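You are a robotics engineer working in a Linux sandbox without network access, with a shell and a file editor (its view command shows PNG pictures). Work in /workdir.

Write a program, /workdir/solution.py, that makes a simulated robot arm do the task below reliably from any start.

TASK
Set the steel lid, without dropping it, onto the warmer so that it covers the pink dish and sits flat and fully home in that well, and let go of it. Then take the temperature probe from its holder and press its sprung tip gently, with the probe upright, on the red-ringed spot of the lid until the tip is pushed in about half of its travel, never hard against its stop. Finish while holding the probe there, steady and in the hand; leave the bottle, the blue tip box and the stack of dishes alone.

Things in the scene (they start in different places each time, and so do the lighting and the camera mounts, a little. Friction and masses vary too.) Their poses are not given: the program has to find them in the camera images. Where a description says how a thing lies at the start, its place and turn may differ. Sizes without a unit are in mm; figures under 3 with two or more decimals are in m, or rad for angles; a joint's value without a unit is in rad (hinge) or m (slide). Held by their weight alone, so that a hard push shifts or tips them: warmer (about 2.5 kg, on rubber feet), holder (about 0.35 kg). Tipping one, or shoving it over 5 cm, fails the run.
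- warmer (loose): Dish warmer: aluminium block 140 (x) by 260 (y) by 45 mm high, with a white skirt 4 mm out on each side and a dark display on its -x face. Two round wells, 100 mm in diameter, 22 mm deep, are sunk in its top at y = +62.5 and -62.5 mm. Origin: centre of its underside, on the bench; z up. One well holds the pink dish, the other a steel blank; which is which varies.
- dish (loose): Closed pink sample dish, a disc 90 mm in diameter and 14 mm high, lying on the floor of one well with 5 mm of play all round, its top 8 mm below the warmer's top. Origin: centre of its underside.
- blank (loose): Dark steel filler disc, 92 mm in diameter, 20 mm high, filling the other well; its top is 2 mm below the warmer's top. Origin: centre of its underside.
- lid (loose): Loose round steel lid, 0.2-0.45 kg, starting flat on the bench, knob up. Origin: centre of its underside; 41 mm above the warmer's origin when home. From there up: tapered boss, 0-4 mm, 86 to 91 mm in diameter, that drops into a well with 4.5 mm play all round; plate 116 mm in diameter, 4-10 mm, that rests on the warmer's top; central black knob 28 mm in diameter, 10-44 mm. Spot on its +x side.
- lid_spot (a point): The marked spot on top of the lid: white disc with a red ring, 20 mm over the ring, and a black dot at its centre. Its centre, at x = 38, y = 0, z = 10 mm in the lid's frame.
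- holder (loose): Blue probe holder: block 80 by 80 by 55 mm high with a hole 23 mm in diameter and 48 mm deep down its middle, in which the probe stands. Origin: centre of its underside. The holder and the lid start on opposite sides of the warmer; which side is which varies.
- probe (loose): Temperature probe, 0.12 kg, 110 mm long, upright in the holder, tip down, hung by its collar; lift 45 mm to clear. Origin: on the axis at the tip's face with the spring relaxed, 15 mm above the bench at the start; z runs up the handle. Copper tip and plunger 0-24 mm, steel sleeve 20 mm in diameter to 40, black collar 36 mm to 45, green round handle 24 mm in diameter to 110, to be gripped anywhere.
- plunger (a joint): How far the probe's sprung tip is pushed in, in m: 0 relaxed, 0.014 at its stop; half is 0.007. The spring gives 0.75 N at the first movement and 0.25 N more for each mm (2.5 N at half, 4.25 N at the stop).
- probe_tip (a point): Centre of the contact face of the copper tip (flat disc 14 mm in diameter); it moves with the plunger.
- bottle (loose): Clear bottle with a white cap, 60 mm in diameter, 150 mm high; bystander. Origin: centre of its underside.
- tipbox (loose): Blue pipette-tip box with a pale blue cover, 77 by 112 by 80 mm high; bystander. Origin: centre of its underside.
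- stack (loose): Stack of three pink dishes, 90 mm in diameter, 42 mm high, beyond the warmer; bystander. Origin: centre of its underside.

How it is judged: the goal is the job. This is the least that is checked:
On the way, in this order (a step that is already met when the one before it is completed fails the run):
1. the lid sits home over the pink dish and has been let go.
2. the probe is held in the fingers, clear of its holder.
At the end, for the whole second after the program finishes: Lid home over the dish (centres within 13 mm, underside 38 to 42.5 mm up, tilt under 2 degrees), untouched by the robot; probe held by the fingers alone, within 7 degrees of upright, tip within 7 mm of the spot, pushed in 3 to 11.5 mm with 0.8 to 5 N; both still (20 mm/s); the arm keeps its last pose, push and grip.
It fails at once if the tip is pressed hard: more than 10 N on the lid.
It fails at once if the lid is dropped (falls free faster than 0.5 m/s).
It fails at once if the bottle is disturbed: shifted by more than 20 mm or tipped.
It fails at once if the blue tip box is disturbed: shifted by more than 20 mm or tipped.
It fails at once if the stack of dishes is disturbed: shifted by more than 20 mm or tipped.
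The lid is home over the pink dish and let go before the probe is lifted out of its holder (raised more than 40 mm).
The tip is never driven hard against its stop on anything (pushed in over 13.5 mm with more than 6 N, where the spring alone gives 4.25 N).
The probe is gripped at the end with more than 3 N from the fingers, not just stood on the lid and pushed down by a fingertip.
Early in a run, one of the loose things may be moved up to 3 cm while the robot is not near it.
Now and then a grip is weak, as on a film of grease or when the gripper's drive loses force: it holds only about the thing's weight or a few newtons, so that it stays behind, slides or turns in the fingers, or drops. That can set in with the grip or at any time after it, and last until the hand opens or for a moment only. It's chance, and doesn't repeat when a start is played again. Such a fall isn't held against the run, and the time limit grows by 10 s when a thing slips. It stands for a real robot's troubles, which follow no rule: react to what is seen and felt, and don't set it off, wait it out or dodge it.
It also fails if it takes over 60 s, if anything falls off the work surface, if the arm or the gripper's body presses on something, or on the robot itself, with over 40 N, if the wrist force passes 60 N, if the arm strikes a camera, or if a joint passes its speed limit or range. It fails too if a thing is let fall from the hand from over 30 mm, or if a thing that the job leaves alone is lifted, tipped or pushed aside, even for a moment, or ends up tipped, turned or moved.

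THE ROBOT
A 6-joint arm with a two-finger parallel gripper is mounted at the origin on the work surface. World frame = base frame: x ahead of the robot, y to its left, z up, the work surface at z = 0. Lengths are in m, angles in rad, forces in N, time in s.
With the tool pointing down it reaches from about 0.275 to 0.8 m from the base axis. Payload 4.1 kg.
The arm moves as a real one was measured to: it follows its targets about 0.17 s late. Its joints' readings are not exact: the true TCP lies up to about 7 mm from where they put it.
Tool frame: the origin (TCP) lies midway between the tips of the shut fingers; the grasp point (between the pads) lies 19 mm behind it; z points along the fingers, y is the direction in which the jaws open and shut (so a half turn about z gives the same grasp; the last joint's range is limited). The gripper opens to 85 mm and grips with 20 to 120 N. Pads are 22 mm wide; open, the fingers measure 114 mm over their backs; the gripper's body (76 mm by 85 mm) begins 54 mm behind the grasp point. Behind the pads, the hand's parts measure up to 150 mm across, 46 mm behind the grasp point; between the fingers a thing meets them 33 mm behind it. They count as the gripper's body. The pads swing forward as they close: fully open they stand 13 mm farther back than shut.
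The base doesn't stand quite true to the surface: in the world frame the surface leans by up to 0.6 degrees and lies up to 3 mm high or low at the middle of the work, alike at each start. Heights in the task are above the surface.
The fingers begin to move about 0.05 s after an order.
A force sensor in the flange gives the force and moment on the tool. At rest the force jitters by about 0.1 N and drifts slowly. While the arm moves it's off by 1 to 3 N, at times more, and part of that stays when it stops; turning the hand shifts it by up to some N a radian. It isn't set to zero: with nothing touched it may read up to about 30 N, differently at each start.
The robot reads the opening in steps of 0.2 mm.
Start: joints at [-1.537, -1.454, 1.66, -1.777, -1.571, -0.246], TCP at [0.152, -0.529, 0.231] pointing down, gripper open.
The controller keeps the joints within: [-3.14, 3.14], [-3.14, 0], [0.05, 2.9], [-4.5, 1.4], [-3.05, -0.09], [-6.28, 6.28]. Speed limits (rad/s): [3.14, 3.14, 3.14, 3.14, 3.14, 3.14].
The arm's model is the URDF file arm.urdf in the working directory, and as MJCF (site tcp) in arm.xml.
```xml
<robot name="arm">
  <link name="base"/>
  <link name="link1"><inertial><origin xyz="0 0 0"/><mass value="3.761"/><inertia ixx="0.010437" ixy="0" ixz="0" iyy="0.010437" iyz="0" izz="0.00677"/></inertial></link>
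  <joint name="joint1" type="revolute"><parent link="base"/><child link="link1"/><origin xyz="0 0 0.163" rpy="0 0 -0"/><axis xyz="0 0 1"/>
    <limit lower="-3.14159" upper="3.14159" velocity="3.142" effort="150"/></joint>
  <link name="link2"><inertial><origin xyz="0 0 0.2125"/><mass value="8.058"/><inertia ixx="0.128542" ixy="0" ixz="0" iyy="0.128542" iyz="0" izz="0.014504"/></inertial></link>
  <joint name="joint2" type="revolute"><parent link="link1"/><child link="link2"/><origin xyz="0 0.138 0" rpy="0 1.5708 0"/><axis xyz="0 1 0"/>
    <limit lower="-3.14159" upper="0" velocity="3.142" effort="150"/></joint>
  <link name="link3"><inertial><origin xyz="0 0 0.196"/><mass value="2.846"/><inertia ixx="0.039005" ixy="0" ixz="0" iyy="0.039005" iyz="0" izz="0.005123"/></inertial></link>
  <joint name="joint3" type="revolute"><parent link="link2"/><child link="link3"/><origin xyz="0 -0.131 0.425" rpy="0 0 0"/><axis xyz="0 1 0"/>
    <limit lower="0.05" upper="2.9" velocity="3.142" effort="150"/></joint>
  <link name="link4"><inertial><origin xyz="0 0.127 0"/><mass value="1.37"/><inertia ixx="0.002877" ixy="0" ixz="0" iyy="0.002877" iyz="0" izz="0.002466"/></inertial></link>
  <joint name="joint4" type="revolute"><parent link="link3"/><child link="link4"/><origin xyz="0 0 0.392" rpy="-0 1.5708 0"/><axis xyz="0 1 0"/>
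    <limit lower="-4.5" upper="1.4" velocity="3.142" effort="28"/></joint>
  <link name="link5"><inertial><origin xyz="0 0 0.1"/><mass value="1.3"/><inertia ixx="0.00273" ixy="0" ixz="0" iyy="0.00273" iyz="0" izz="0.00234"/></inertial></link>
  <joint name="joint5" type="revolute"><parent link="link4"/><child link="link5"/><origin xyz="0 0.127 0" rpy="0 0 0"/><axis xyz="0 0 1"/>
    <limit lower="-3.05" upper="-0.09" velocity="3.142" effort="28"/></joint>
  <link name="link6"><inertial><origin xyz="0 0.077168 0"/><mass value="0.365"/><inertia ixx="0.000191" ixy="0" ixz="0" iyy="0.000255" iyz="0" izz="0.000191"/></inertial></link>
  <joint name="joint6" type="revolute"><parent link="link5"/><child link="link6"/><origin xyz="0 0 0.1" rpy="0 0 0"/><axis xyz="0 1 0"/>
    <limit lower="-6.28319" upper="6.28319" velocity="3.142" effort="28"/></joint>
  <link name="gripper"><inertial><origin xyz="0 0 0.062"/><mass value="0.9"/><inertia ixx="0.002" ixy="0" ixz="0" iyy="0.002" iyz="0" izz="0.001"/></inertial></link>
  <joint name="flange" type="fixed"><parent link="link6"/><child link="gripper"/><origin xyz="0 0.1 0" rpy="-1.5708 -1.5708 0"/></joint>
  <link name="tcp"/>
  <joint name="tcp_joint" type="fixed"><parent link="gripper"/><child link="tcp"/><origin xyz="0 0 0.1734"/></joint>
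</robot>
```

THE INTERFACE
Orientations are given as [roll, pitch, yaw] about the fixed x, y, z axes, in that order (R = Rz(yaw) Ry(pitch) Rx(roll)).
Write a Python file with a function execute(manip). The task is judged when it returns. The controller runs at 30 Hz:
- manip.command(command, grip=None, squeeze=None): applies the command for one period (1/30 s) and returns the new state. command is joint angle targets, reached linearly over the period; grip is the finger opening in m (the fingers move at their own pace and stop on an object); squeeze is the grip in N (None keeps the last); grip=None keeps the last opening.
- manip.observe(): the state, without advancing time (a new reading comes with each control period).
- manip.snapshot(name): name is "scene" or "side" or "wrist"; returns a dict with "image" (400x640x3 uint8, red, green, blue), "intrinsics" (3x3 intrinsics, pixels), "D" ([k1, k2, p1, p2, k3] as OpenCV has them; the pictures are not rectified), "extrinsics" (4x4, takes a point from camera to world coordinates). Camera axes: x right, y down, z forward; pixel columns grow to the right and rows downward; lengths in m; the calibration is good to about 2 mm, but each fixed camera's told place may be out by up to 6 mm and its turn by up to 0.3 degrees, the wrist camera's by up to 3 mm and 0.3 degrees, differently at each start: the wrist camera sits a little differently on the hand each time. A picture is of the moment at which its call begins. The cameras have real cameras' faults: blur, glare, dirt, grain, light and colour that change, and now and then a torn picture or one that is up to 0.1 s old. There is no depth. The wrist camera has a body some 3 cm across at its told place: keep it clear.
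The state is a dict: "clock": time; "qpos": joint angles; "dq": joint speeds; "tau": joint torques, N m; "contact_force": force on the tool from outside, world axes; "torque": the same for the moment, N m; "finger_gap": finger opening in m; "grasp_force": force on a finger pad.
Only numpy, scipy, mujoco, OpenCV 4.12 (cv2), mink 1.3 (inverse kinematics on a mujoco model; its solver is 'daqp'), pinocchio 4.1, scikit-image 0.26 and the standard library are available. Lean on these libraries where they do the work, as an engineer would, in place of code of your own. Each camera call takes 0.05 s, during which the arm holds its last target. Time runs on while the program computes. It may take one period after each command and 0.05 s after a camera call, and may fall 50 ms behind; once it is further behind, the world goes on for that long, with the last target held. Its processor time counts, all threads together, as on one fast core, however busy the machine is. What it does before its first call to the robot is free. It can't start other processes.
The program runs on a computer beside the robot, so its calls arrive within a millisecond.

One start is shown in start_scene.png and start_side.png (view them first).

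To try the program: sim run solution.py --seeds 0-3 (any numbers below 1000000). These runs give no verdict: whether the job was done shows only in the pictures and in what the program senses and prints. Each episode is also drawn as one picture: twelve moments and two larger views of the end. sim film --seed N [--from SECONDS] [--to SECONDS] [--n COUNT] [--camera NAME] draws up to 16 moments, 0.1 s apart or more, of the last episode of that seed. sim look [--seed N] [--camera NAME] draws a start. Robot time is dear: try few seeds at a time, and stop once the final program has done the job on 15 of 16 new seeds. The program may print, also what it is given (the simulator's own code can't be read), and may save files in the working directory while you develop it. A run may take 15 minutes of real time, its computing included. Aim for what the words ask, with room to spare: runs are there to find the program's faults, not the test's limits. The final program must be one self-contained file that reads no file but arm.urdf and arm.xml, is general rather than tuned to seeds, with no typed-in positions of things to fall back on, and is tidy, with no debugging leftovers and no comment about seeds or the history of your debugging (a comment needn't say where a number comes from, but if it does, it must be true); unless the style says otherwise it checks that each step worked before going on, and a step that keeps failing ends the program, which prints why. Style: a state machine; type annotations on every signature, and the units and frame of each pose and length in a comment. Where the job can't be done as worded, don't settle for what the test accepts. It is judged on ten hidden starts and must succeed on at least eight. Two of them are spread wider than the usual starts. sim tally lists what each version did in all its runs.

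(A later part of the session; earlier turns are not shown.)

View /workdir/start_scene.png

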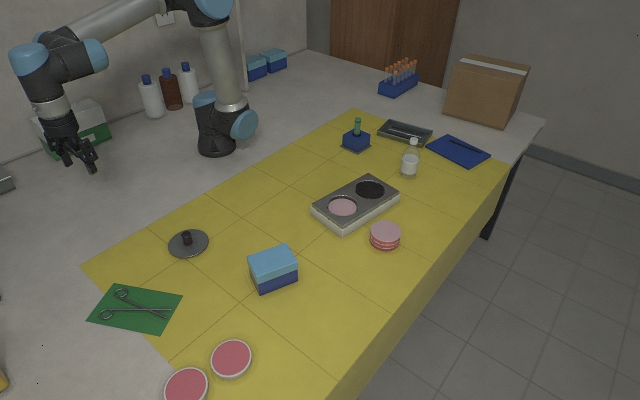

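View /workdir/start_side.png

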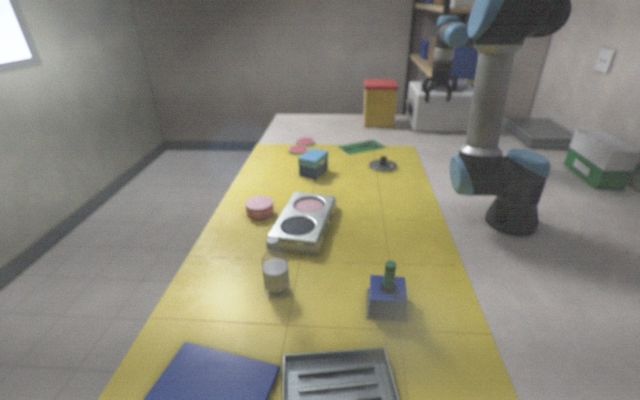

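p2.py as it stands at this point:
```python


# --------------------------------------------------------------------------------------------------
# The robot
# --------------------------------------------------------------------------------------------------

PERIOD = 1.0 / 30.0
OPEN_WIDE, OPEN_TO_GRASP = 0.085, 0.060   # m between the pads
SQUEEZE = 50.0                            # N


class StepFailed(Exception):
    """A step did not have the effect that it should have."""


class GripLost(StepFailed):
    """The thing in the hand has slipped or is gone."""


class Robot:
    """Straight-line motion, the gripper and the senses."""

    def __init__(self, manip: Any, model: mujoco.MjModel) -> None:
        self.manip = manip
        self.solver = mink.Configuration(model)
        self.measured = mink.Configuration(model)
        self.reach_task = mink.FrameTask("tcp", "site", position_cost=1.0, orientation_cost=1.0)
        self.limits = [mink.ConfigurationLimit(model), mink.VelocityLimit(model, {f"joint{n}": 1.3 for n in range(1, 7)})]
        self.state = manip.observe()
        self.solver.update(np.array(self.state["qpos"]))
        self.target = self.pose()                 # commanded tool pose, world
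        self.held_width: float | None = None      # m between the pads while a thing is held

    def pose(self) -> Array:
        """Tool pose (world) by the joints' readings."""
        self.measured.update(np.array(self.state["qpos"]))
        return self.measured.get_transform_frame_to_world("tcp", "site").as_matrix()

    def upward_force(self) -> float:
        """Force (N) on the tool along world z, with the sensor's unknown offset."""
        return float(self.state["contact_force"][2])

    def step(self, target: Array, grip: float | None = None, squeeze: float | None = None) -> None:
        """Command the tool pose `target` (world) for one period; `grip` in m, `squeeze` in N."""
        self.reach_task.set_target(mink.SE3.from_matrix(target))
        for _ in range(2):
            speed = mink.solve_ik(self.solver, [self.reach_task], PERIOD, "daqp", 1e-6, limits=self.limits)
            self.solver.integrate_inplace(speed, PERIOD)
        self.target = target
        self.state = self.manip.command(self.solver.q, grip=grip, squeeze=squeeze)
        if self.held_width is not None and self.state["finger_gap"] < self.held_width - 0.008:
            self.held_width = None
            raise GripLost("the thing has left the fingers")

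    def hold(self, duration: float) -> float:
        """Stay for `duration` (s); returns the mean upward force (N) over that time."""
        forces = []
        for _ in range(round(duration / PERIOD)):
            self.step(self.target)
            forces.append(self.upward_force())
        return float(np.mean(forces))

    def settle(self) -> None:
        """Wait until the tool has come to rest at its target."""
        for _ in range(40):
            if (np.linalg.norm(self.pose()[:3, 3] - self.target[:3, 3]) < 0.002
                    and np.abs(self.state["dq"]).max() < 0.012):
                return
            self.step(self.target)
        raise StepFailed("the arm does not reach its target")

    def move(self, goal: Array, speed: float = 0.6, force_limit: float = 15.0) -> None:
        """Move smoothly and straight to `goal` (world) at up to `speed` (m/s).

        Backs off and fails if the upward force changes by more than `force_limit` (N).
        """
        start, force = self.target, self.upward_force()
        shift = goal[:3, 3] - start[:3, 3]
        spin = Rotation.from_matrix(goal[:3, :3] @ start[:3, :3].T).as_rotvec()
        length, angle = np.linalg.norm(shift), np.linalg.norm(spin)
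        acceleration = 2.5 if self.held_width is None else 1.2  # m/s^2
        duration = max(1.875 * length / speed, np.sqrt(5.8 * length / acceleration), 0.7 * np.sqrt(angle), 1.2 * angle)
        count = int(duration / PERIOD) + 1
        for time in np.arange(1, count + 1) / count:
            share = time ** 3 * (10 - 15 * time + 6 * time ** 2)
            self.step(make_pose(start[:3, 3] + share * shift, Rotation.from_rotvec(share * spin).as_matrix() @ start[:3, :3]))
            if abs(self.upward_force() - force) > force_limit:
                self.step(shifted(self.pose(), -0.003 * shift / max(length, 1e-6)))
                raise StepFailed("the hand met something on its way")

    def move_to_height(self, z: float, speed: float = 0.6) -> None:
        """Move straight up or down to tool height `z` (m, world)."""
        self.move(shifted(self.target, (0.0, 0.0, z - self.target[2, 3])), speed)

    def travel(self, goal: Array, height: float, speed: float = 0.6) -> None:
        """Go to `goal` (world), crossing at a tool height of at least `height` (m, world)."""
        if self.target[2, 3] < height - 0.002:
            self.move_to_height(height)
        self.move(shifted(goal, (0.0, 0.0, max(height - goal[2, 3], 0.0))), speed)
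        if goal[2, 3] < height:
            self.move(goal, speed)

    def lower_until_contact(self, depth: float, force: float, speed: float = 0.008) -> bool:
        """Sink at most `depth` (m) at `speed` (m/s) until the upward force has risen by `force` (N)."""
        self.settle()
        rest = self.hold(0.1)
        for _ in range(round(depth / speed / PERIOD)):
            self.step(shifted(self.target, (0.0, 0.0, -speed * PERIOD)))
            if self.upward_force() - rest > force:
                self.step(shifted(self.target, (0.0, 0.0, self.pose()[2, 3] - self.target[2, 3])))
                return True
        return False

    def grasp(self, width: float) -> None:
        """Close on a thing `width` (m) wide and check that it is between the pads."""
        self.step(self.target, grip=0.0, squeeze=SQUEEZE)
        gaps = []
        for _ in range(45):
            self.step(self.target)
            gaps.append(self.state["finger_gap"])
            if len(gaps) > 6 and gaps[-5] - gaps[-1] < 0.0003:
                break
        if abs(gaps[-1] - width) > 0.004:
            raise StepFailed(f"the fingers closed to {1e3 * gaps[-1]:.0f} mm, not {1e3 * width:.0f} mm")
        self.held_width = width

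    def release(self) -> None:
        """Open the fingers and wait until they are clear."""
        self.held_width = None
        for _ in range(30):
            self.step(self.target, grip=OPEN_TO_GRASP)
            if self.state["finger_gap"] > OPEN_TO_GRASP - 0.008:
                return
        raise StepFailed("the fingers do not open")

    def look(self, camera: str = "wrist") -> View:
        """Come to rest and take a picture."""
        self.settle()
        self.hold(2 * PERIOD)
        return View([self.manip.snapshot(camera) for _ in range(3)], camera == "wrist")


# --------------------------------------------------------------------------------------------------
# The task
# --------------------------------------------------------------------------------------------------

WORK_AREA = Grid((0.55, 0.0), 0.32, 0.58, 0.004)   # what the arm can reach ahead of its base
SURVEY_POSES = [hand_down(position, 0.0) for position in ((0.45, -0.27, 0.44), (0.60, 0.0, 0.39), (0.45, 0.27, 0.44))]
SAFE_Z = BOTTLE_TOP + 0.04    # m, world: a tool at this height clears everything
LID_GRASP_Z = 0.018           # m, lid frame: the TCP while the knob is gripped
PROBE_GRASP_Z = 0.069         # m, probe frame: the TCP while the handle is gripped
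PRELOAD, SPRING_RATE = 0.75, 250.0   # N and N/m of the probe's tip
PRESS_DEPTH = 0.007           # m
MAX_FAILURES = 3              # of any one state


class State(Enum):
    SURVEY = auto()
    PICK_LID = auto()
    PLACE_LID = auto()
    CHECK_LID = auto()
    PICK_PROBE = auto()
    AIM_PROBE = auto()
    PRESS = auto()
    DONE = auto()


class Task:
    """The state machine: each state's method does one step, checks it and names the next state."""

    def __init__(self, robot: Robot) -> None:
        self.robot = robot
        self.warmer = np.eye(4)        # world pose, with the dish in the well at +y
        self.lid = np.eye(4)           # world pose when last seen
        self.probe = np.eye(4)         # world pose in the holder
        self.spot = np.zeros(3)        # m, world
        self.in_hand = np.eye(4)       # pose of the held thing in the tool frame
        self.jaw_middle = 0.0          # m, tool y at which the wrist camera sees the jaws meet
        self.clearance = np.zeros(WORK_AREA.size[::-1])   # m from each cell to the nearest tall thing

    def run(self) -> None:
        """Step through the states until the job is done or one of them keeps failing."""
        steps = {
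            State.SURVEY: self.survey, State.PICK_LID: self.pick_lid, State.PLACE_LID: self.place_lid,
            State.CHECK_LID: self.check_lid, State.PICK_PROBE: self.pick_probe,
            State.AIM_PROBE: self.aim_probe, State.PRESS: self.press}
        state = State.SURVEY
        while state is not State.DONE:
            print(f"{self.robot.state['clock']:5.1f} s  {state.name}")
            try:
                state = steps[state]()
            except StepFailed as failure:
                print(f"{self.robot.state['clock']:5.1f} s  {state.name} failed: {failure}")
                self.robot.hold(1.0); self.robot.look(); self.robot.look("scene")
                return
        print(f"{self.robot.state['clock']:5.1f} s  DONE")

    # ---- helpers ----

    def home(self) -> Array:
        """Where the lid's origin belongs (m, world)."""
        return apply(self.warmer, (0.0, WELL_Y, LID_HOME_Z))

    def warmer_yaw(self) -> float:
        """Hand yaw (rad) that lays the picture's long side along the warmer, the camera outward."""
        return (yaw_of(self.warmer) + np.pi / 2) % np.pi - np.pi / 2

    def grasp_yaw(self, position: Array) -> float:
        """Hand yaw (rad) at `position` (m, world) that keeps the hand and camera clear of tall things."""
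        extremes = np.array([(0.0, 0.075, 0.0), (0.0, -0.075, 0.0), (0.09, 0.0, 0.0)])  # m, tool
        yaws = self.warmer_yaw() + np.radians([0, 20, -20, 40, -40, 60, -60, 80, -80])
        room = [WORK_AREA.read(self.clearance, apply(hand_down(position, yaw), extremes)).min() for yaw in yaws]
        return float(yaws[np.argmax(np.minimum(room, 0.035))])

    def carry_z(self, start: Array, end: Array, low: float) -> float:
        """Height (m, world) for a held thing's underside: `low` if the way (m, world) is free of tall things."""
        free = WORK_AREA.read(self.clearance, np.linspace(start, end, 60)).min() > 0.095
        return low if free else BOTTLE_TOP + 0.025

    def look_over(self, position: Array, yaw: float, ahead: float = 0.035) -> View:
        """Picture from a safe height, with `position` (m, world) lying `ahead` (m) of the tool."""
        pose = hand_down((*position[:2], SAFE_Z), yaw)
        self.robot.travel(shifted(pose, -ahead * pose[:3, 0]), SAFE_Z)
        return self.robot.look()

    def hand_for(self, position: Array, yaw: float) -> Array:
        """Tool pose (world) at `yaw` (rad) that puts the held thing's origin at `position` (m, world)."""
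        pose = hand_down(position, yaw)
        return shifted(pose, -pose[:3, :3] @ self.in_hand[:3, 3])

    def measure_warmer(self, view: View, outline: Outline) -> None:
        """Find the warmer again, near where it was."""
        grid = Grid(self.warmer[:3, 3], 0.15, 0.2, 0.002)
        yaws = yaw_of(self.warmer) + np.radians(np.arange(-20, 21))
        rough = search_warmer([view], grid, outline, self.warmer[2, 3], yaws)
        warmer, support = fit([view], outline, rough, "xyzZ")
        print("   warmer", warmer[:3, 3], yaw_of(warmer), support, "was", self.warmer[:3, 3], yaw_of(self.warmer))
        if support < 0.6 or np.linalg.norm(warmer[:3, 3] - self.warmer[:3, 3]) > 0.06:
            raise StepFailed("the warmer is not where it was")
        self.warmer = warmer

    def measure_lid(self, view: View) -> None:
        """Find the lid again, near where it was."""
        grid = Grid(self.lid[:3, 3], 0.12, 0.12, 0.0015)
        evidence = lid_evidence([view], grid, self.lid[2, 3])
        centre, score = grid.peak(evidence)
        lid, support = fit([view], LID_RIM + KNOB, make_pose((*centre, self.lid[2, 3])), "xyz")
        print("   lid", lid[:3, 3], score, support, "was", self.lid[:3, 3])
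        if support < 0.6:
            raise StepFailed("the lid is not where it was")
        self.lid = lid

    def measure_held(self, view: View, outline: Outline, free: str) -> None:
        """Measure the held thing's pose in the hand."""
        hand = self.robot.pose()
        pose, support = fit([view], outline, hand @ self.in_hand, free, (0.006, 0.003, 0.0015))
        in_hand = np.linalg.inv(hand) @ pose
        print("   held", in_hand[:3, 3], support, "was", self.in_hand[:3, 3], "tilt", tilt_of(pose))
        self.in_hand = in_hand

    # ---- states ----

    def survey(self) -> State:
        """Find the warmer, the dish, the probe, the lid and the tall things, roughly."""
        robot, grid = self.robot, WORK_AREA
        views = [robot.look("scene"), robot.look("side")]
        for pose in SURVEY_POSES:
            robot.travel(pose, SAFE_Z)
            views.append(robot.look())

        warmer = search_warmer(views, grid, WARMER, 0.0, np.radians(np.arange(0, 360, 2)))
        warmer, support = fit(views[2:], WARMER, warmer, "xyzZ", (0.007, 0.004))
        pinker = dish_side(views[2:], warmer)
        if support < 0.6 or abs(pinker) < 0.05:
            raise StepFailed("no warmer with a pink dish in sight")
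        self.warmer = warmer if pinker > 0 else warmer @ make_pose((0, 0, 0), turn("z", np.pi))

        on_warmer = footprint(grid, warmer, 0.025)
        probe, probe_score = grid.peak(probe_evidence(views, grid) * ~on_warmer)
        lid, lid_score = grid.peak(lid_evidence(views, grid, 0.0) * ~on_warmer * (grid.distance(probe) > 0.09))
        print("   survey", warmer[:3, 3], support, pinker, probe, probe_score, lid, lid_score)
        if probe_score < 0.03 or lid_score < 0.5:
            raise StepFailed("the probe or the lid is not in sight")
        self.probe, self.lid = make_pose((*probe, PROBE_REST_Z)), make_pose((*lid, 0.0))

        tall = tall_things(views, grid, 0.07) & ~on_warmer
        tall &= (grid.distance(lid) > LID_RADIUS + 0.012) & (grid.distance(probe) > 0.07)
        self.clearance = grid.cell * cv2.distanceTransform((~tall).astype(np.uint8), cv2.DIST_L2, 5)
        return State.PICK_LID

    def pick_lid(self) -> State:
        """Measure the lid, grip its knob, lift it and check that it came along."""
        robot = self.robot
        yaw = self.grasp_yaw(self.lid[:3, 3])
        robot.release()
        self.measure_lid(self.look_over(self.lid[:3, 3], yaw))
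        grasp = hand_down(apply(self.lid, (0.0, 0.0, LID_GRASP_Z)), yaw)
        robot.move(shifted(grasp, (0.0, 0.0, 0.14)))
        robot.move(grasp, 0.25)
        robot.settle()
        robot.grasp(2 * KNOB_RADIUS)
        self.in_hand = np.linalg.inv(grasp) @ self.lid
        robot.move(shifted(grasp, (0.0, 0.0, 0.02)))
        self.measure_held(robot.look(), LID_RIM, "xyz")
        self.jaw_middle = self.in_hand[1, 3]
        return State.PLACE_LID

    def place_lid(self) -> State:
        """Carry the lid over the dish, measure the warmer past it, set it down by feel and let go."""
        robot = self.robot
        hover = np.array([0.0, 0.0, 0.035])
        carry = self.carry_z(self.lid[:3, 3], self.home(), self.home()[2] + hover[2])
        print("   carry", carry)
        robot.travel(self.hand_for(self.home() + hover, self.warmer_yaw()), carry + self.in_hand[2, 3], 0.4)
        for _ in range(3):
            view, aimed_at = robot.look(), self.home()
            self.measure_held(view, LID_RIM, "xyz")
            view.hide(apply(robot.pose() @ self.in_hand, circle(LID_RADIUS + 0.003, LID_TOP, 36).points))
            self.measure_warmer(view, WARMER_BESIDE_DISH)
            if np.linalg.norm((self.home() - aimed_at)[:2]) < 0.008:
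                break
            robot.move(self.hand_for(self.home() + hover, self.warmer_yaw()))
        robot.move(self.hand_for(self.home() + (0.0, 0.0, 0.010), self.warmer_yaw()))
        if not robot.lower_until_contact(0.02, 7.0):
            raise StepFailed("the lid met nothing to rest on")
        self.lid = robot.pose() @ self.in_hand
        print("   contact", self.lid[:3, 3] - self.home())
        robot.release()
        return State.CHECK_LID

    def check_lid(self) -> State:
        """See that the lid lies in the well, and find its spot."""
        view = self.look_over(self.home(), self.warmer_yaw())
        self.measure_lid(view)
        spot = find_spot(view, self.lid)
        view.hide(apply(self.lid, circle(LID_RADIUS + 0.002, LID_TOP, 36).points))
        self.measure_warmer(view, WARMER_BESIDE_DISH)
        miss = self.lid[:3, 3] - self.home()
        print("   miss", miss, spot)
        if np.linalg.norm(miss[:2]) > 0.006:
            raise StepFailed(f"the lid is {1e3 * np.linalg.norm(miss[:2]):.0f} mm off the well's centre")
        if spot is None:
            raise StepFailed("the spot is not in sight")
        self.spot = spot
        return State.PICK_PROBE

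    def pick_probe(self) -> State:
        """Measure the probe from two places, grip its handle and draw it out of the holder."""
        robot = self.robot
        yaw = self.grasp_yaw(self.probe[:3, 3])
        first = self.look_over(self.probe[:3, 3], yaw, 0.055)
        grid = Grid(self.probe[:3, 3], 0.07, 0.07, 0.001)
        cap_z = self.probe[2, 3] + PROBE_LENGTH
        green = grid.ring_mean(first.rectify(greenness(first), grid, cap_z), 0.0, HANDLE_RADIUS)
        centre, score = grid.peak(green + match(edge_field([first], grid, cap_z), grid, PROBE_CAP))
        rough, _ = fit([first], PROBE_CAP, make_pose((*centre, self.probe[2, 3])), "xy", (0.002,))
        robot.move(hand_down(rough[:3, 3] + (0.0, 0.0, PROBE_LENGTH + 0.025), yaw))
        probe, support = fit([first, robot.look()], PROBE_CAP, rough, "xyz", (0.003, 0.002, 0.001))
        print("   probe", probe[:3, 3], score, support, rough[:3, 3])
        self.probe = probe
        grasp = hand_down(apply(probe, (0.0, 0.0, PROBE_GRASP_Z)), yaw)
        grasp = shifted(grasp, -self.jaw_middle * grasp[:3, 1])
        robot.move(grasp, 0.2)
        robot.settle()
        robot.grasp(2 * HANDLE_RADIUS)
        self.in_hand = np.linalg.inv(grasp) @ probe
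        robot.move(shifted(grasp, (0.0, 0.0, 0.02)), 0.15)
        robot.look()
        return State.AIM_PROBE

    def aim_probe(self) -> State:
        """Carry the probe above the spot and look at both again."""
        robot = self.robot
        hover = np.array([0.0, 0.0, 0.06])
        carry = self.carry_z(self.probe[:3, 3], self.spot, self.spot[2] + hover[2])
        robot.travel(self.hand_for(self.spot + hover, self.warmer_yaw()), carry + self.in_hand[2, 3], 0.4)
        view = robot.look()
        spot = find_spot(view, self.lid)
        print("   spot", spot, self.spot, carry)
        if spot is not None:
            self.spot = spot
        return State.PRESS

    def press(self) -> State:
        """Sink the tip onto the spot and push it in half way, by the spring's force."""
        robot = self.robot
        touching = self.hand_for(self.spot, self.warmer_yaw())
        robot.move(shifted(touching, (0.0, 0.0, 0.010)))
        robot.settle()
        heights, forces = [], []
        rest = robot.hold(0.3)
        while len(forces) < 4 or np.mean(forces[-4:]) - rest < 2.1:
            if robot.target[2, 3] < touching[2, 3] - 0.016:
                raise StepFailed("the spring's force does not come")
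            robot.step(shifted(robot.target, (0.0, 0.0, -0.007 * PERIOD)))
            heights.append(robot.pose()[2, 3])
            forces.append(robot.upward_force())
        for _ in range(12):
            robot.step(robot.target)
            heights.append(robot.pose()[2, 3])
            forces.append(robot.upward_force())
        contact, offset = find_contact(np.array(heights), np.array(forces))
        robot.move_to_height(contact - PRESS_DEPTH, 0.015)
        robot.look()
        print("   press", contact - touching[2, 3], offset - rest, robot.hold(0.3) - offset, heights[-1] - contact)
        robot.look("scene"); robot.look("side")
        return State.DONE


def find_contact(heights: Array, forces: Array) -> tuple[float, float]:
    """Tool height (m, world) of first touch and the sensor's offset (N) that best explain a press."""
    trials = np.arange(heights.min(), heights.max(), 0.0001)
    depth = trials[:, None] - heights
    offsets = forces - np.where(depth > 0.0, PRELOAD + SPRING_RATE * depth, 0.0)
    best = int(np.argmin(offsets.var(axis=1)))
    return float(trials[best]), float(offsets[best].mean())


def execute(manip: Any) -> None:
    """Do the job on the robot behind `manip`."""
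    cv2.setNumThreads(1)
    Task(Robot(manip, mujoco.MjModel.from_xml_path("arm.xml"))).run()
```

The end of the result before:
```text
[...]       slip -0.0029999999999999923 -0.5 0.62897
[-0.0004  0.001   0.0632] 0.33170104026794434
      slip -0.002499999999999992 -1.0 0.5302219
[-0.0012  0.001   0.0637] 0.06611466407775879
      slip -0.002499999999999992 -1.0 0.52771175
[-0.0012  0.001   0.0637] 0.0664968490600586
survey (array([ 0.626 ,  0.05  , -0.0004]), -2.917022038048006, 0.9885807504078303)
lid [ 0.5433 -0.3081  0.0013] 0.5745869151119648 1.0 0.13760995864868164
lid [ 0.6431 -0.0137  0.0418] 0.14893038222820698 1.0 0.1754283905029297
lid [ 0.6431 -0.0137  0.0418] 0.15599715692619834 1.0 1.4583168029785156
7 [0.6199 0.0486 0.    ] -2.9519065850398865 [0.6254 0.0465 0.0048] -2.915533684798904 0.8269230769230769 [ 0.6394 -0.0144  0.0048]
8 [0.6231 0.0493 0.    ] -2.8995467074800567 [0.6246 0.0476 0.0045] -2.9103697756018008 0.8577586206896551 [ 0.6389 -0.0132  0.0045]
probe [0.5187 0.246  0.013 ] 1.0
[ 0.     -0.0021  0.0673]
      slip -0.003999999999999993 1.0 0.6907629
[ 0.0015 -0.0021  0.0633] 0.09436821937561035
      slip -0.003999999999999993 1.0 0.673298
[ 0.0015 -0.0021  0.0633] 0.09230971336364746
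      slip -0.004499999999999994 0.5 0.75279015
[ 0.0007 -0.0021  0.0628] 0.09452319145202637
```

```bash
cd /workdir; python3 - <<'E'
s=open('p2.py').read()
def rep(a,b):
    global s
    assert a in s,a
    s=s.replace(a,b)
rep('''class GripLost(StepFailed):
    """The thing in the hand has slipped or is gone."""
''','''class NotFound(StepFailed):
    """A thing is not where it was last seen."""
''')
rep('''        if self.held_width is not None and self.state["finger_gap"] < self.held_width - 0.008:
            self.held_width = None
            raise GripLost("the thing has left the fingers")
''','''        if self.held_width is None:
            return
        if self.state["finger_gap"] < self.held_width - 0.008:
            self.held_width = None
            raise StepFailed("the thing has left the fingers")
        if self.grip_trusted and self.state["grasp_force"] < 0.3 * SQUEEZE:
            self.grip_trusted = False
            raise StepFailed("the grip has gone weak")
''')
rep("while a thing is held\n","while a thing is held\n        self.grip_trusted = False                 # the grip has been firm since the fingers closed\n")
rep("        self.held_width = width\n","        self.held_width, self.grip_trusted = width, True\n")
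a=s.index('class State(Enum)')
s=s[:a]+'''class State(Enum):
    SURVEY = auto()
    PICK_LID = auto()
    PLACE_LID = auto()
    CHECK_LID = auto()
    PICK_PROBE = auto()
    AIM_PROBE = auto()
    PRESS = auto()
    PUT_LID_BACK = auto()
    PUT_PROBE_BACK = auto()
    DONE = auto()


def find_contact(heights: Array, forces: Array) -> tuple[float, float]:
    """Tool height (m, world) of first touch and the sensor's offset (N) that best explain a press."""
    trials = np.arange(heights.min(), heights.max(), 0.0001)
    depth = trials[:, None] - heights
    offsets = forces - np.where(depth > 0.0, PRELOAD + SPRING_RATE * depth, 0.0)
    best = int(np.argmin(offsets.var(axis=1)))
    return float(trials[best]), float(offsets[best].mean())


class Task:
    """The state machine: each state's method does one step, checks it and names the next state."""

    def __init__(self, robot: Robot) -> None:
        self.robot = robot
        self.warmer = np.eye(4)        # world pose, with the dish in the well at +y
        self.lid = np.eye(4)           # world pose when last seen
        self.probe = np.eye(4)         # world pose in the holder
        self.spot = np.zeros(3)        # m, world
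        self.in_hand = np.eye(4)       # pose of the held thing in the tool frame
        self.probe_seen = np.eye(4)    # the probe's pose in the tool frame as first seen after gripping
        self.jaw_middle = 0.0          # m, tool y at which the wrist camera sees the jaws meet
        self.clearance = np.zeros(WORK_AREA.size[::-1])   # m from each cell to the nearest tall thing
        self.lid_is_home = False

    def run(self) -> None:
        """Step through the states until the job is done or one of them keeps failing."""
        steps: dict[State, Callable[[], State]] = {
            State.SURVEY: self.survey, State.PICK_LID: self.pick_lid, State.PLACE_LID: self.place_lid,
            State.CHECK_LID: self.check_lid, State.PICK_PROBE: self.pick_probe, State.AIM_PROBE: self.aim_probe,
            State.PRESS: self.press, State.PUT_LID_BACK: self.put_lid_back, State.PUT_PROBE_BACK: self.put_probe_back}
        failures: Counter[State] = Counter()
        state = State.SURVEY
        while state is not State.DONE:
            self.report(state.name)
            try:
                state = steps[state]()
            except StepFailed as failure:
                self.report(f"{state.name} failed: {failure}")
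                failures[state] += 1
                if failures[state] >= MAX_FAILURES:
                    self.report(f"giving up: {state.name} failed {MAX_FAILURES} times")
                    return
                state = self.recovery(state, failure)
        self.report("DONE")

    def recovery(self, state: State, failure: StepFailed) -> State:
        """The state that follows a failure in `state`."""
        if self.robot.held_width is not None:
            self.robot.grip_trusted = False
            return State.PUT_PROBE_BACK if self.lid_is_home else State.PUT_LID_BACK
        if state is State.SURVEY or isinstance(failure, NotFound):
            return State.SURVEY
        if self.lid_is_home:
            return State.PICK_PROBE
        if state in (State.PLACE_LID, State.PUT_LID_BACK):  # the lid has fallen from where the hand is
            self.lid = make_pose((*self.robot.pose()[:2, 3], 0.0))
        return State.PICK_LID

    def report(self, message: str) -> None:
        """Print a line of progress."""
        print(f"{self.robot.state['clock']:5.1f} s  {message}")

    # ---- places and poses ----

    def home(self) -> Array:
        """Where the lid's origin belongs (m, world)."""
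        return apply(self.warmer, (0.0, WELL_Y, LID_HOME_Z))

    def warmer_yaw(self) -> float:
        """Hand yaw (rad) that lays the picture's long side along the warmer, the camera outward."""
        return (yaw_of(self.warmer) + np.pi / 2) % np.pi - np.pi / 2

    def grasp_yaw(self, position: Array) -> float:
        """Hand yaw (rad) at `position` (m, world) that keeps the hand and camera clear of tall things."""
        extremes = np.array([(0.0, 0.075, 0.0), (0.0, -0.075, 0.0), (0.09, 0.0, 0.0)])  # m, tool
        yaws = self.warmer_yaw() + np.radians([0, 20, -20, 40, -40, 60, -60, 80, -80])
        room = [WORK_AREA.read(self.clearance, apply(hand_down(position, yaw), extremes)).min() for yaw in yaws]
        return float(yaws[np.argmax(np.minimum(room, 0.035))])

    def hand_for(self, position: Array, yaw: float) -> Array:
        """Tool pose (world) at `yaw` (rad) that stands the held thing upright at `position` (m, world)."""
        righting = Rotation.align_vectors([(0.0, 0.0, -1.0)], [self.in_hand[:3, 2]])[0].as_matrix()
        rotation = hand_down(position, yaw)[:3, :3] @ righting
        return make_pose(position - rotation @ self.in_hand[:3, 3], rotation)

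    def carry(self, position: Array, yaw: float, low: float) -> None:
        """Bring the held thing's origin to `position` (m, world), the hand at `yaw` (rad).

        It crosses with its origin at `low` (m, world), or above the bottle if a tall thing is near the way.
        """
        robot, goal = self.robot, self.hand_for(position, yaw)
        way = np.linspace(robot.target[:3, 3], goal[:3, 3], 60)
        free = WORK_AREA.read(self.clearance, way).min() > 0.09
        print("   carry free", free)
        robot.travel(goal, (low if free else BOTTLE_TOP + 0.025) + goal[2, 3] - position[2], 0.4)

    # ---- measurements ----

    def look_over(self, position: Array, yaw: float, ahead: float = 0.03) -> View:
        """Picture from a safe height, with `position` (m, world) lying `ahead` (m) of the tool."""
        pose = hand_down((*position[:2], SAFE_Z), yaw)
        self.robot.travel(shifted(pose, -ahead * pose[:3, 0]), SAFE_Z)
        return self.robot.look()

    def measure_warmer(self, view: View, lid: Array) -> None:
        """Find the warmer again near where it was, past the lid at world pose `lid`."""
        view.set_usable(apply(lid, circle(LID_RADIUS + 0.003, LID_TOP, 36).points), False)
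        grid = Grid(self.warmer[:3, 3], 0.15, 0.2, 0.002)
        yaws = yaw_of(self.warmer) + np.radians(np.arange(-20, 21))
        guesses = (self.warmer, search_warmer([view], grid, self.warmer[2, 3], yaws))
        fits = [fit([view], warmer_shape, guess, "xyzZ", (0.006, 0.004, 0.002)) for guess in guesses]
        warmer, support = max(fits, key=lambda entry: entry[1])
        print("   warmer", warmer[:3, 3], round(yaw_of(warmer), 3), [round(f[1], 2) for f in fits], "was", self.warmer[:3, 3], round(yaw_of(self.warmer), 3))
        if support < 0.55 or np.linalg.norm(warmer[:3, 3] - self.warmer[:3, 3]) > 0.06:
            raise NotFound("the warmer is not where it was")
        self.warmer = warmer

    def measure_lid(self, view: View) -> None:
        """Find the lid again near where it was: level or, after a fall, leaning on something."""
        lid, support = search_lid(view, self.lid[:3, 3], [0.0])
        if support < 0.8 or tilt_of(lid) > 0.05:
            leaning = search_lid(view, self.lid[:3, 3], [0.2, 0.4, 0.6])
            lid, support = max((lid, support), leaning, key=lambda entry: entry[1])
        print("   lid", lid[:3, 3], round(np.degrees(tilt_of(lid)), 1), round(support, 2), "was", self.lid[:3, 3])
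        if support < 0.6:
            raise NotFound("the lid is not where it was")
        self.lid = lid if tilt_of(lid) > 0.05 else make_pose(lid[:3, 3])

    def measure_held_lid(self, view: View) -> bool:
        """Update the lid's pose in the hand; False if the lid has slipped."""
        hand = self.robot.pose()
        lid, support = fit([view], lambda eye: LID_RIM, hand @ self.in_hand, "xyz", (0.007, 0.003, 0.0015))
        in_hand = np.linalg.inv(hand) @ lid
        print("   held", in_hand[:3, 3], round(support, 2), "was", self.in_hand[:3, 3])
        if support < 0.55 or abs(in_hand[2, 3] - self.in_hand[2, 3]) > 0.007:
            return False
        self.in_hand = in_hand
        return True

    def check_held_probe(self, view: View, allowed_slide: float = 0.003) -> None:
        """Fail, and note the new pose in the hand, if the probe has swung or slid by over `allowed_slide` (m)."""
        seen, slide, swing = probe_slip(view, self.robot.pose(), self.probe_seen)
        if abs(slide) > allowed_slide or abs(swing) > np.radians(3.5):
            self.in_hand = self.probe_seen = seen
            raise StepFailed(f"the probe has slid {1e3 * slide:.0f} mm and swung {np.degrees(swing):.0f} degrees")
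        self.probe_seen = seen

    # ---- states ----

    def survey(self) -> State:
        """Find the warmer, the dish, the probe, the lid and the tall things, roughly."""
        robot, grid = self.robot, WORK_AREA
        views = [robot.look("scene"), robot.look("side")]
        for pose in SURVEY_POSES:
            robot.travel(pose, SAFE_Z)
            views.append(robot.look())

        if not self.lid_is_home:
            warmer = search_warmer(views, grid, 0.0, np.radians(np.arange(0, 360, 2)))
            warmer, support = fit(views[2:], warmer_shape, warmer, "xyzZ", (0.007, 0.004))
            pinker = dish_side(views[2:], warmer)
            print("   survey", warmer[:3, 3], round(support, 2), round(pinker, 2))
            if support < 0.6 or abs(pinker) < 0.05:
                raise NotFound("no warmer with a pink dish is in sight")
            self.warmer = warmer if pinker > 0 else warmer @ make_pose((0, 0, 0), turn("z", np.pi))
        elsewhere = ~footprint(grid, self.warmer, 0.025)

        probe, score = grid.peak(probe_evidence(views, grid) * elsewhere)
        print("   survey probe", probe, round(score, 2))
        if score < 0.05:
            raise NotFound("no probe is in sight in its holder")
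        self.probe = make_pose((*probe, PROBE_REST_Z))
        if self.lid_is_home:
            return State.PICK_PROBE

        lid, score = grid.peak(lid_evidence(views, grid, 0.0) * elsewhere * (grid.distance(probe) > 0.09))
        print("   survey lid", lid, round(score, 2))
        if score < 0.5:
            raise NotFound("no lid is in sight")
        self.lid = make_pose((*lid, 0.0))

        tall = tall_things(views, grid, 0.07) & elsewhere
        tall &= (grid.distance(lid) > LID_RADIUS + 0.012) & (grid.distance(probe) > 0.07)
        self.clearance = grid.cell * cv2.distanceTransform((~tall).astype(np.uint8), cv2.DIST_L2, 5)
        return State.PICK_LID

    def pick_lid(self) -> State:
        """Measure the lid, grip its knob, lift it a little and check that it came along."""
        robot, expected = self.robot, self.lid[:3, 3]
        robot.release()
        self.measure_lid(self.look_over(expected, self.grasp_yaw(expected)))
        if np.linalg.norm((self.lid[:3, 3] - expected)[:2]) > 0.04:
            self.measure_lid(self.look_over(self.lid[:3, 3], self.grasp_yaw(self.lid[:3, 3])))

        yaw = self.grasp_yaw(self.lid[:3, 3])
        lean = Rotation.align_vectors([self.lid[:3, 2]], [(0.0, 0.0, 1.0)])[0].as_matrix()
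        grasp = make_pose(apply(self.lid, (0.0, 0.0, LID_GRASP_Z)), lean @ hand_down((0, 0, 0), yaw)[:3, :3])
        robot.move(shifted(grasp, (SAFE_Z - 0.03 - grasp[2, 3]) * self.lid[:3, 2]))
        robot.move(grasp, 0.25)
        robot.settle()
        self.in_hand = np.linalg.inv(grasp) @ self.lid
        robot.grasp(2 * KNOB_RADIUS)
        robot.move(shifted(grasp, (0.0, 0.0, 0.015)))
        if not self.measure_held_lid(robot.look()):
            raise StepFailed("the lid did not come along")
        self.jaw_middle = self.in_hand[1, 3]
        return State.PLACE_LID

    def place_lid(self) -> State:
        """Carry the lid over the dish, measure the warmer past it, set it down by feel and let go."""
        robot, hover = self.robot, np.array([0.0, 0.0, 0.035])
        self.carry(self.home() + hover, self.warmer_yaw(), (self.home() + hover)[2])
        for _ in range(3):
            view, aimed_at = robot.look(), self.home()
            firm = self.measure_held_lid(view)
            self.measure_warmer(view, robot.pose() @ self.in_hand)
            if np.linalg.norm((self.home() - aimed_at)[:2]) < 0.008:
                break
            robot.move(self.hand_for(self.home() + hover, self.warmer_yaw()))
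        margin = 0.008 if firm else 0.028   # a lid that has slipped hangs lower
        robot.move(self.hand_for(self.home() + (0.0, 0.0, margin), self.warmer_yaw()))
        robot.grip_trusted = False          # from here on a weak grip changes nothing
        if not robot.lower_until_contact(margin + 0.014, 7.0, 0.008 if firm else 0.012):
            raise StepFailed("the lid met nothing to rest on")
        self.lid = make_pose(apply(robot.pose(), self.in_hand[:3, 3]))
        print("   contact", self.lid[:3, 3] - self.home())
        robot.release()
        return State.CHECK_LID

    def check_lid(self) -> State:
        """See that the lid lies flat in the well, and find its spot."""
        view = self.look_over(self.home(), self.warmer_yaw())
        self.measure_lid(view)
        spot = find_spot(view, self.lid)
        self.measure_warmer(view, self.lid)
        miss = np.linalg.norm((self.lid[:3, 3] - self.home())[:2])
        print("   miss", self.lid[:3, 3] - self.home(), spot)
        if miss > 0.0055 or tilt_of(self.lid) > 0.0:
            raise StepFailed(f"the lid is {1e3 * miss:.0f} mm off centre, tilted {np.degrees(tilt_of(self.lid)):.0f} degrees")
        if spot is None:
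            raise StepFailed("the lid's spot is not in sight")
        self.spot, self.lid_is_home = spot, True
        return State.PICK_PROBE

    def pick_probe(self) -> State:
        """Measure the probe from two places, grip its handle, lift it a little and check that it came along."""
        robot, yaw = self.robot, self.grasp_yaw(self.probe[:3, 3])
        robot.release()
        above = self.look_over(self.probe[:3, 3], yaw, 0.062)
        grid, cap_z = Grid(self.probe[:3, 3], 0.07, 0.07, 0.001), PROBE_REST_Z + PROBE_LENGTH
        green = grid.ring_mean(above.rectify(greenness(above), grid, cap_z), 0.0, HANDLE_RADIUS)
        cap = above.outline(cap_shape, self.probe) + PROBE_CAP
        centre, score = grid.peak(green + match(edge_field([above], grid, cap_z), grid, cap))
        if score < 1.0:
            raise NotFound("the probe is not where it was")
        rough, _ = fit([above], cap_shape, make_pose((*centre, PROBE_REST_Z)), "xy", (0.002,))
        robot.move(hand_down(rough[:3, 3] + (0.0, 0.0, PROBE_LENGTH + 0.03), yaw))
        probe, support = fit([above, robot.look()], cap_shape, rough, "xyz", (0.004, 0.002, 0.001))
        print("   probe", probe[:3, 3], round(score, 2), round(support, 2), rough[:3, 3])
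        if support < 0.6 or abs(probe[2, 3] - PROBE_REST_Z) > 0.014:
            self.probe = rough
            raise StepFailed("the two views of the probe disagree")
        self.probe = probe

        grasp = hand_down(apply(probe, (0.0, 0.0, PROBE_GRASP_Z)), yaw)
        grasp = shifted(grasp, -self.jaw_middle * grasp[:3, 1])
        robot.move(grasp, 0.2)
        robot.settle()
        self.in_hand = self.probe_seen = np.linalg.inv(grasp) @ probe
        robot.grasp(2 * HANDLE_RADIUS)
        robot.move(shifted(grasp, (0.0, 0.0, 0.02)), 0.15)
        self.check_held_probe(robot.look(), 0.008)
        return State.AIM_PROBE

    def aim_probe(self) -> State:
        """Carry the probe above the spot and look at both again."""
        hover = self.spot + (0.0, 0.0, 0.06)
        self.carry(hover, self.warmer_yaw(), hover[2])
        view = self.robot.look()
        self.check_held_probe(view)
        spot = find_spot(view, self.lid)
        print("   spot", spot, self.spot)
        if spot is not None:
            self.spot = spot
        return State.PRESS

    def press(self) -> State:
        """Sink the tip onto the spot, find the first touch from the spring's force and push in half way."""
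        robot, touching = self.robot, self.hand_for(self.spot, self.warmer_yaw())
        robot.move(shifted(touching, (0.0, 0.0, 0.009)))
        robot.settle()
        rest = robot.hold(0.3)
        heights: list[float] = []
        forces: list[float] = []

        def sink(speed: float) -> None:
            robot.step(shifted(robot.target, (0.0, 0.0, -speed * PERIOD)))
            heights.append(robot.pose()[2, 3])
            forces.append(robot.upward_force())

        while len(forces) < 4 or np.mean(forces[-4:]) - rest < 2.1:
            if robot.target[2, 3] < touching[2, 3] - 0.016:
                raise StepFailed("the spring's force does not come")
            sink(0.007)
        for _ in range(12):
            sink(0.0)
        contact, offset = find_contact(np.array(heights), np.array(forces))
        robot.move_to_height(contact - PRESS_DEPTH, 0.015)
        self.check_held_probe(robot.look())
        push = robot.hold(0.3) - offset
        print("   press", contact - touching[2, 3], offset - rest, push, heights[-1] - contact)
        if abs(push - (PRELOAD + SPRING_RATE * PRESS_DEPTH)) > 0.9:
            raise StepFailed(f"the tip pushes with {push:.1f} N")
        return State.DONE

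    def put_lid_back(self) -> State:
        """Set the lid down where it was picked up, so that it can be gripped anew."""
        robot = self.robot
        over = self.hand_for(self.lid[:3, 3] + (0.0, 0.0, 0.025), self.grasp_yaw(self.lid[:3, 3]))
        if np.linalg.norm((over - robot.target)[:2, 3]) > 0.02:
            self.carry(self.lid[:3, 3] + (0.0, 0.0, 0.025), yaw_of(over), self.home()[2] + 0.035)
        if not robot.lower_until_contact(robot.target[2, 3] - over[2, 3] + 0.04, 7.0, 0.012):
            raise StepFailed("the lid met nothing to rest on")
        robot.release()
        return State.PICK_LID

    def put_probe_back(self) -> State:
        """Stand the probe in its holder, so that it can be gripped anew."""
        robot, yaw = self.robot, self.grasp_yaw(self.probe[:3, 3])
        seated = self.hand_for(self.probe[:3, 3], yaw)
        if np.linalg.norm((seated - robot.target)[:2, 3]) > 0.02:
            self.carry(self.probe[:3, 3] + (0.0, 0.0, 0.055), yaw, self.spot[2] + 0.06)
        robot.move(shifted(seated, (0.0, 0.0, 0.003)), 0.06)
        robot.settle()
        robot.release()
        return State.PICK_PROBE


def execute(manip: Any) -> None:
    """Do the job on the robot behind `manip`."""
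    cv2.setNumThreads(1)
    Task(Robot(manip, mujoco.MjModel.from_xml_path("arm.xml"))).run()
'''
open('p2.py','w').write(s)
E
cat p1.py p2.py wrap.py > dev.py; time sim run dev.py --seeds 3-8
```

```text
seed 3: ran (36.49 s, 0.78 s of it while the program computed)
  peaks (forces smoothed over 0.04 s; joint_speed as a share of its limit): {'wrist_N': 11.56, 'joint_speed': 0.35}
  printed:
      0.0 s  SURVEY
       survey [ 0.5882 -0.0435 -0.0002] 0.98 -0.2
       survey probe [0.562 0.224] 0.74
       survey lid [ 0.554 -0.276] 1.21
      5.4 s  PICK_LID
       lid [ 0.5538 -0.2786  0.0007] 0.7 1.0 was [ 0.554 -0.276  0.   ]
     10.6 s  PICK_LID failed: the grip has gone weak
     10.6 s  PUT_LID_BACK
     13.0 s  PICK_LID
       lid [ 0.554  -0.2819  0.0008] 0.6 1.0 was [ 0.5538 -0.2786  0.0007]
       held [-0.0012  0.0003  0.0146] 1.0 was [0.    0.    0.018]
     17.4 s  PLACE_LID
       carry free True
       held [-0.0011 -0.0001  0.0139] 0.89 was [-0.0012  0.0003  0.0146]
       warmer [ 0.5882 -0.0492  0.0021] 0.037 [0.8, 0.83] was [ 0.5882 -0.0435 -0.0002] 0.04
       contact [0.0001 0.     0.0023]
     21.9 s  CHECK_LID
       lid [0.5866 0.0139 0.0421] 1.2 0.99 was [0.5859 0.0132 0.0453]
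       warmer [ 0.5885 -0.0448  0.006 ] 0.034 [0.95, 0.97] was [ 0.5882 -0.0492  0.0021] 0.037
       miss [ 0.0003 -0.0038 -0.0049] [ 0.5641 -0.0179  0.0521]
     23.2 s  PICK_PROBE
       probe [0.5621 0.2219 0.0141] 1.92 1.0 [0.5622 0.222  0.015 ]
          slip -0.003999999999999993 0.0 0.8492763
     28.0 s  AIM_PROBE
       carry free True
          slip 0.0005000000000000109 0.0 0.8550685
       spot [ 0.5638 -0.0177  0.0521] [ 0.5641 -0.0179  0.0521]
     30.3 s  PRESS
          slip 1.0408340855860843e-17 -0.5 0.84389836
       press -0.0011038589742033283 0.1322786662372878 2.565773662555112 -0.006584546035532407
     35.2 s  DONE
    rec 5
seed 4: ran (30.7 s, 0.6 s of it while the program computed)
  peaks (forces smoothed over 0.04 s; joint_speed as a share of its limit): {'wrist_N': 7.68, 'joint_speed': 0.37}
  printed:
      0.0 s  SURVEY
       survey [ 0.505  -0.0085 -0.0042] 0.99 -0.22
       survey probe [0.394 0.264] 0.61
       survey lid [ 0.474 -0.248] 0.94
      5.4 s  PICK_LID
       lid [ 0.4797 -0.2549 -0.0024] 0.3 1.0 was [ 0.474 -0.248  0.   ]
       held [-0.0007  0.0002  0.0183] 0.95 was [-0.     0.     0.018]
     10.9 s  PLACE_LID
       carry free True
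       held [-0.0009  0.0001  0.0143] 0.89 was [-0.0007  0.0002  0.0183]
       warmer [ 0.5059 -0.0093  0.0003] -0.212 [0.83, 0.82] was [ 0.505  -0.0085 -0.0042] -0.211
       contact [0.0001 0.     0.0004]
     15.8 s  CHECK_LID
       lid [0.5192 0.0524 0.0408] 1.3 0.98 was [0.5191 0.0519 0.0417]
       warmer [ 0.5061 -0.0096  0.0008] -0.212 [0.99, 1.0] was [ 0.5059 -0.0093  0.0003] -0.212
       miss [ 0.      0.0009 -0.001 ] [0.5436 0.0831 0.0508]
     17.0 s  PICK_PROBE
       probe [0.392  0.263  0.0109] 1.82 1.0 [0.3923 0.2631 0.015 ]
          slip -0.001499999999999991 0.5 0.73903495
     22.0 s  AIM_PROBE
       carry free True
          slip -0.00049999999999999 0.0 0.7905347
       spot [0.5432 0.0826 0.0508] [0.5436 0.0831 0.0508]
     24.4 s  PRESS
          slip 0.0005000000000000109 0.0 0.7840343
       press -0.002536244431188689 0.16960099762773195 2.5878484026138655 -0.00679519796529679
     29.4 s  DONE
    rec 4
seed 5: ran (48.34 s, 1.02 s of it while the program computed)
  peaks (forces smoothed over 0.04 s; joint_speed as a share of its limit): {'wrist_N': 12.52, 'joint_speed': 0.54}
  printed:
      0.0 s  SURVEY
       survey [ 0.5074 -0.0139 -0.0033] 0.99 -0.15
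       survey probe [0.478 0.336] 0.64
       survey lid [ 0.514 -0.328] 1.24
      5.5 s  PICK_LID
       lid [ 0.4887 -0.3183 -0.0002] 0.4 1.0 was [ 0.514 -0.328  0.   ]
       held [-0.0013  0.0008  0.0158] 0.98 was [0.    0.    0.018]
     11.3 s  PLACE_LID
       carry free True
       held [-0.0002  0.0009  0.0163] 0.87 was [-0.0013  0.0008  0.0158]
       warmer [ 0.5071 -0.0174  0.0006] -0.114 [0.8, 0.8] was [ 0.5074 -0.0139 -0.0033] -0.112
       contact [ 0.0003  0.     -0.0002]
     16.4 s  CHECK_LID
       lid [0.5148 0.0452 0.0412] 0.7 0.97 was [0.5144 0.0447 0.0414]
       warmer [ 0.508  -0.0152  0.0023] -0.114 [0.93, 0.93] was [ 0.5071 -0.0174  0.0006] -0.114
       miss [-0.0003 -0.0017 -0.0021] [0.4909 0.0149 0.0512]
     17.7 s  PICK_PROBE
       probe [0.4744 0.3396 0.0082] 1.65 0.98 [0.4751 0.3397 0.015 ]
          slip -0.006499999999999995 0.5 0.61714435
     22.8 s  AIM_PROBE
       carry free False
     23.8 s  AIM_PROBE failed: the grip has gone weak
     23.8 s  PUT_PROBE_BACK
     29.1 s  PICK_PROBE
       probe [0.4739 0.3395 0.0103] 1.65 1.0 [0.4746 0.3399 0.015 ]
     33.3 s  PICK_PROBE failed: the grip has gone weak
     33.3 s  PUT_PROBE_BACK
     33.7 s  PICK_PROBE
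       probe [0.4738 0.3394 0.0121] 1.65 1.0 [0.4743 0.3397 0.015 ]
          slip -0.0019999999999999914 0.5 0.8233803
     38.3 s  AIM_PROBE
       carry free False
          slip 1.0408340855860843e-17 0.0 0.7810145
       spot [0.4908 0.015  0.0512] [0.4909 0.0149 0.0512]
     41.9 s  PRESS
          slip 1.0408340855860843e-17 -0.5 0.7855274
       press -0.0021533655936503276 0.48923565690431436 2.5353980484704217 -0.00490000000000014
     47.0 s  DONE
    rec 6
seed 6: stopped at 20.39 s: the force at the wrist passed 60 N (20.39 s, 0.68 s of it while the program computed)
  peaks (forces smoothed over 0.04 s; joint_speed as a share of its limit): {'wrist_N': 63.76, 'joint_speed': 0.36}
  printed:
      0.0 s  SURVEY
       survey [0.6356 0.063  0.0015] 0.93 0.18
       survey probe [ 0.33  -0.392] 0.43
       survey lid [0.402 0.432] 1.18
      5.4 s  PICK_LID
       lid [0.4024 0.4299 0.001 ] 0.6 1.0 was [0.402 0.432 0.   ]
       held [0.0006 0.0008 0.0179] 0.96 was [0.    0.    0.018]
     10.3 s  PLACE_LID
       carry free True
       held [0.0007 0.0009 0.0159] 0.84 was [0.0006 0.0008 0.0179]
       warmer [0.6348 0.0594 0.0065] 3.08 [0.88, 0.88] was [0.6356 0.063  0.0015] 3.076
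       contact [ 0.0002 -0.     -0.0018]
     16.2 s  CHECK_LID
       lid [ 0.6334  0.1432 -0.003 ] 0.7 0.97 was [ 0.6312 -0.003   0.0457]
       warmer [0.6351 0.0612 0.0068] 3.078 [0.84, 0.39] was [0.6348 0.0594 0.0065] 3.08
       miss [ 0.0022  0.1443 -0.0508] None
     17.4 s  CHECK_LID failed: the lid is 144 mm off centre, tilted 0 degrees
     17.4 s  PICK_LID
       lid [ 0.6331  0.1214 -0.0028] 1.6 0.96 was [ 0.6334  0.1432 -0.003 ]
    rec 3
seed 7: ran (31.67 s, 0.93 s of it while the program computed)
  peaks (forces smoothed over 0.04 s; joint_speed as a share of its limit): {'wrist_N': 6.71, 'joint_speed': 0.34}
  printed:
      0.0 s  SURVEY
       survey [ 0.5555  0.1297 -0.0004] 0.99 -0.27
       survey probe [0.41  0.228] 0.69
       survey lid [ 0.53  -0.216] 1.02
      5.4 s  PICK_LID
       lid [ 0.5205 -0.2233  0.0006] 0.6 1.0 was [ 0.53  -0.216  0.   ]
       held [-0.0008 -0.0002  0.0158] 1.0 was [-0.     0.     0.018]
     10.8 s  PLACE_LID
       carry free True
       held [-0.0005 -0.0008  0.0141] 1.0 was [-0.0008 -0.0002  0.0158]
       warmer [0.5566 0.1299 0.0035] -0.138 [0.8, 0.79] was [ 0.5555  0.1297 -0.0004] -0.136
       contact [0.0002 0.     0.0005]
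     16.0 s  CHECK_LID
       lid [0.566  0.193  0.0433] 0.7 0.99 was [0.5654 0.1918 0.0449]
       warmer [0.5565 0.1299 0.0051] -0.138 [0.97, 0.97] was [0.5566 0.1299 0.0035] -0.138
       miss [ 0.001   0.0012 -0.0028] [0.5741 0.2301 0.0533]
     17.3 s  PICK_PROBE
       probe [0.4088 0.2275 0.0131] 1.91 1.0 [0.4091 0.2277 0.015 ]
          slip -0.0034999999999999927 1.5000000000000002 0.80835366
     22.1 s  AIM_PROBE
       carry free False
          slip 0.0005000000000000109 -0.5 0.82315046
       spot [0.5738 0.2297 0.0533] [0.5741 0.2301 0.0533]
     25.1 s  PRESS
          slip -0.0009999999999999905 1.0 0.7643431
       press -0.003094688258184833 0.18153237628558383 2.486606025923103 -0.0066927976052787025
     30.4 s  DONE
    rec 7
seed 8: ran (30.12 s, 0.62 s of it while the program computed)
  peaks (forces smoothed over 0.04 s; joint_speed as a share of its limit): {'wrist_N': 10.15, 'joint_speed': 0.39}
  printed:
      0.0 s  SURVEY
       survey [ 0.4992  0.0485 -0.0017] 0.99 -0.21
       survey probe [0.402 0.284] 0.57
       survey lid [ 0.518 -0.192] 1.19
      5.5 s  PICK_LID
       lid [ 0.5187 -0.1907  0.0008] 0.9 1.0 was [ 0.518 -0.192  0.   ]
       held [-0.0007 -0.001   0.0174] 0.98 was [-0.    -0.     0.018]
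     10.8 s  PLACE_LID
       carry free True
       held [-0.0004 -0.0007  0.016 ] 0.83 was [-0.0007 -0.001   0.0174]
       warmer [0.4992 0.0497 0.0044] 0.133 [0.81, 0.8] was [ 0.4992  0.0485 -0.0017] 0.139
       contact [ 0.0002  0.     -0.0022]
     15.9 s  CHECK_LID
       lid [0.4913 0.1117 0.0415] 0.2 1.0 was [0.4911 0.1116 0.0432]
       warmer [0.4998 0.0484 0.004 ] 0.135 [0.96, 0.96] was [0.4992 0.0497 0.0044] 0.133
       miss [-0.0002  0.0013 -0.0035] [0.4572 0.0934 0.0515]
     17.1 s  PICK_PROBE
       probe [0.3975 0.2854 0.0145] 1.88 1.0 [0.3976 0.2854 0.015 ]
          slip -0.002499999999999992 0.5 0.80725354
     21.9 s  AIM_PROBE
       carry free True
          slip 1.0408340855860843e-17 0.0 0.7865024
       spot [0.4573 0.0934 0.0515] [0.4572 0.0934 0.0515]
     24.1 s  PRESS
          slip 1.0408340855860843e-17 -0.5 0.8030552
       press -2.052394425472448e-05 -0.04710597769067082 2.6802781289976636 -0.0070000000000002005
     28.8 s  DONE
    rec 8
seed 3 drawn, picture: /workdir/pics/film_23_3.png
seed 4 drawn, picture: /workdir/pics/film_23_4.png
seed 5 drawn, picture: /workdir/pics/film_23_5.png
seed 6 drawn, picture: /workdir/pics/film_23_6.png
seed 7 drawn, picture: /workdir/pics/film_23_7.png
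seed 8 drawn, picture: /workdir/pics/film_23_8.png
6 run

real	3m8.613s
user	0m0.057s
sys	0m0.022s
```

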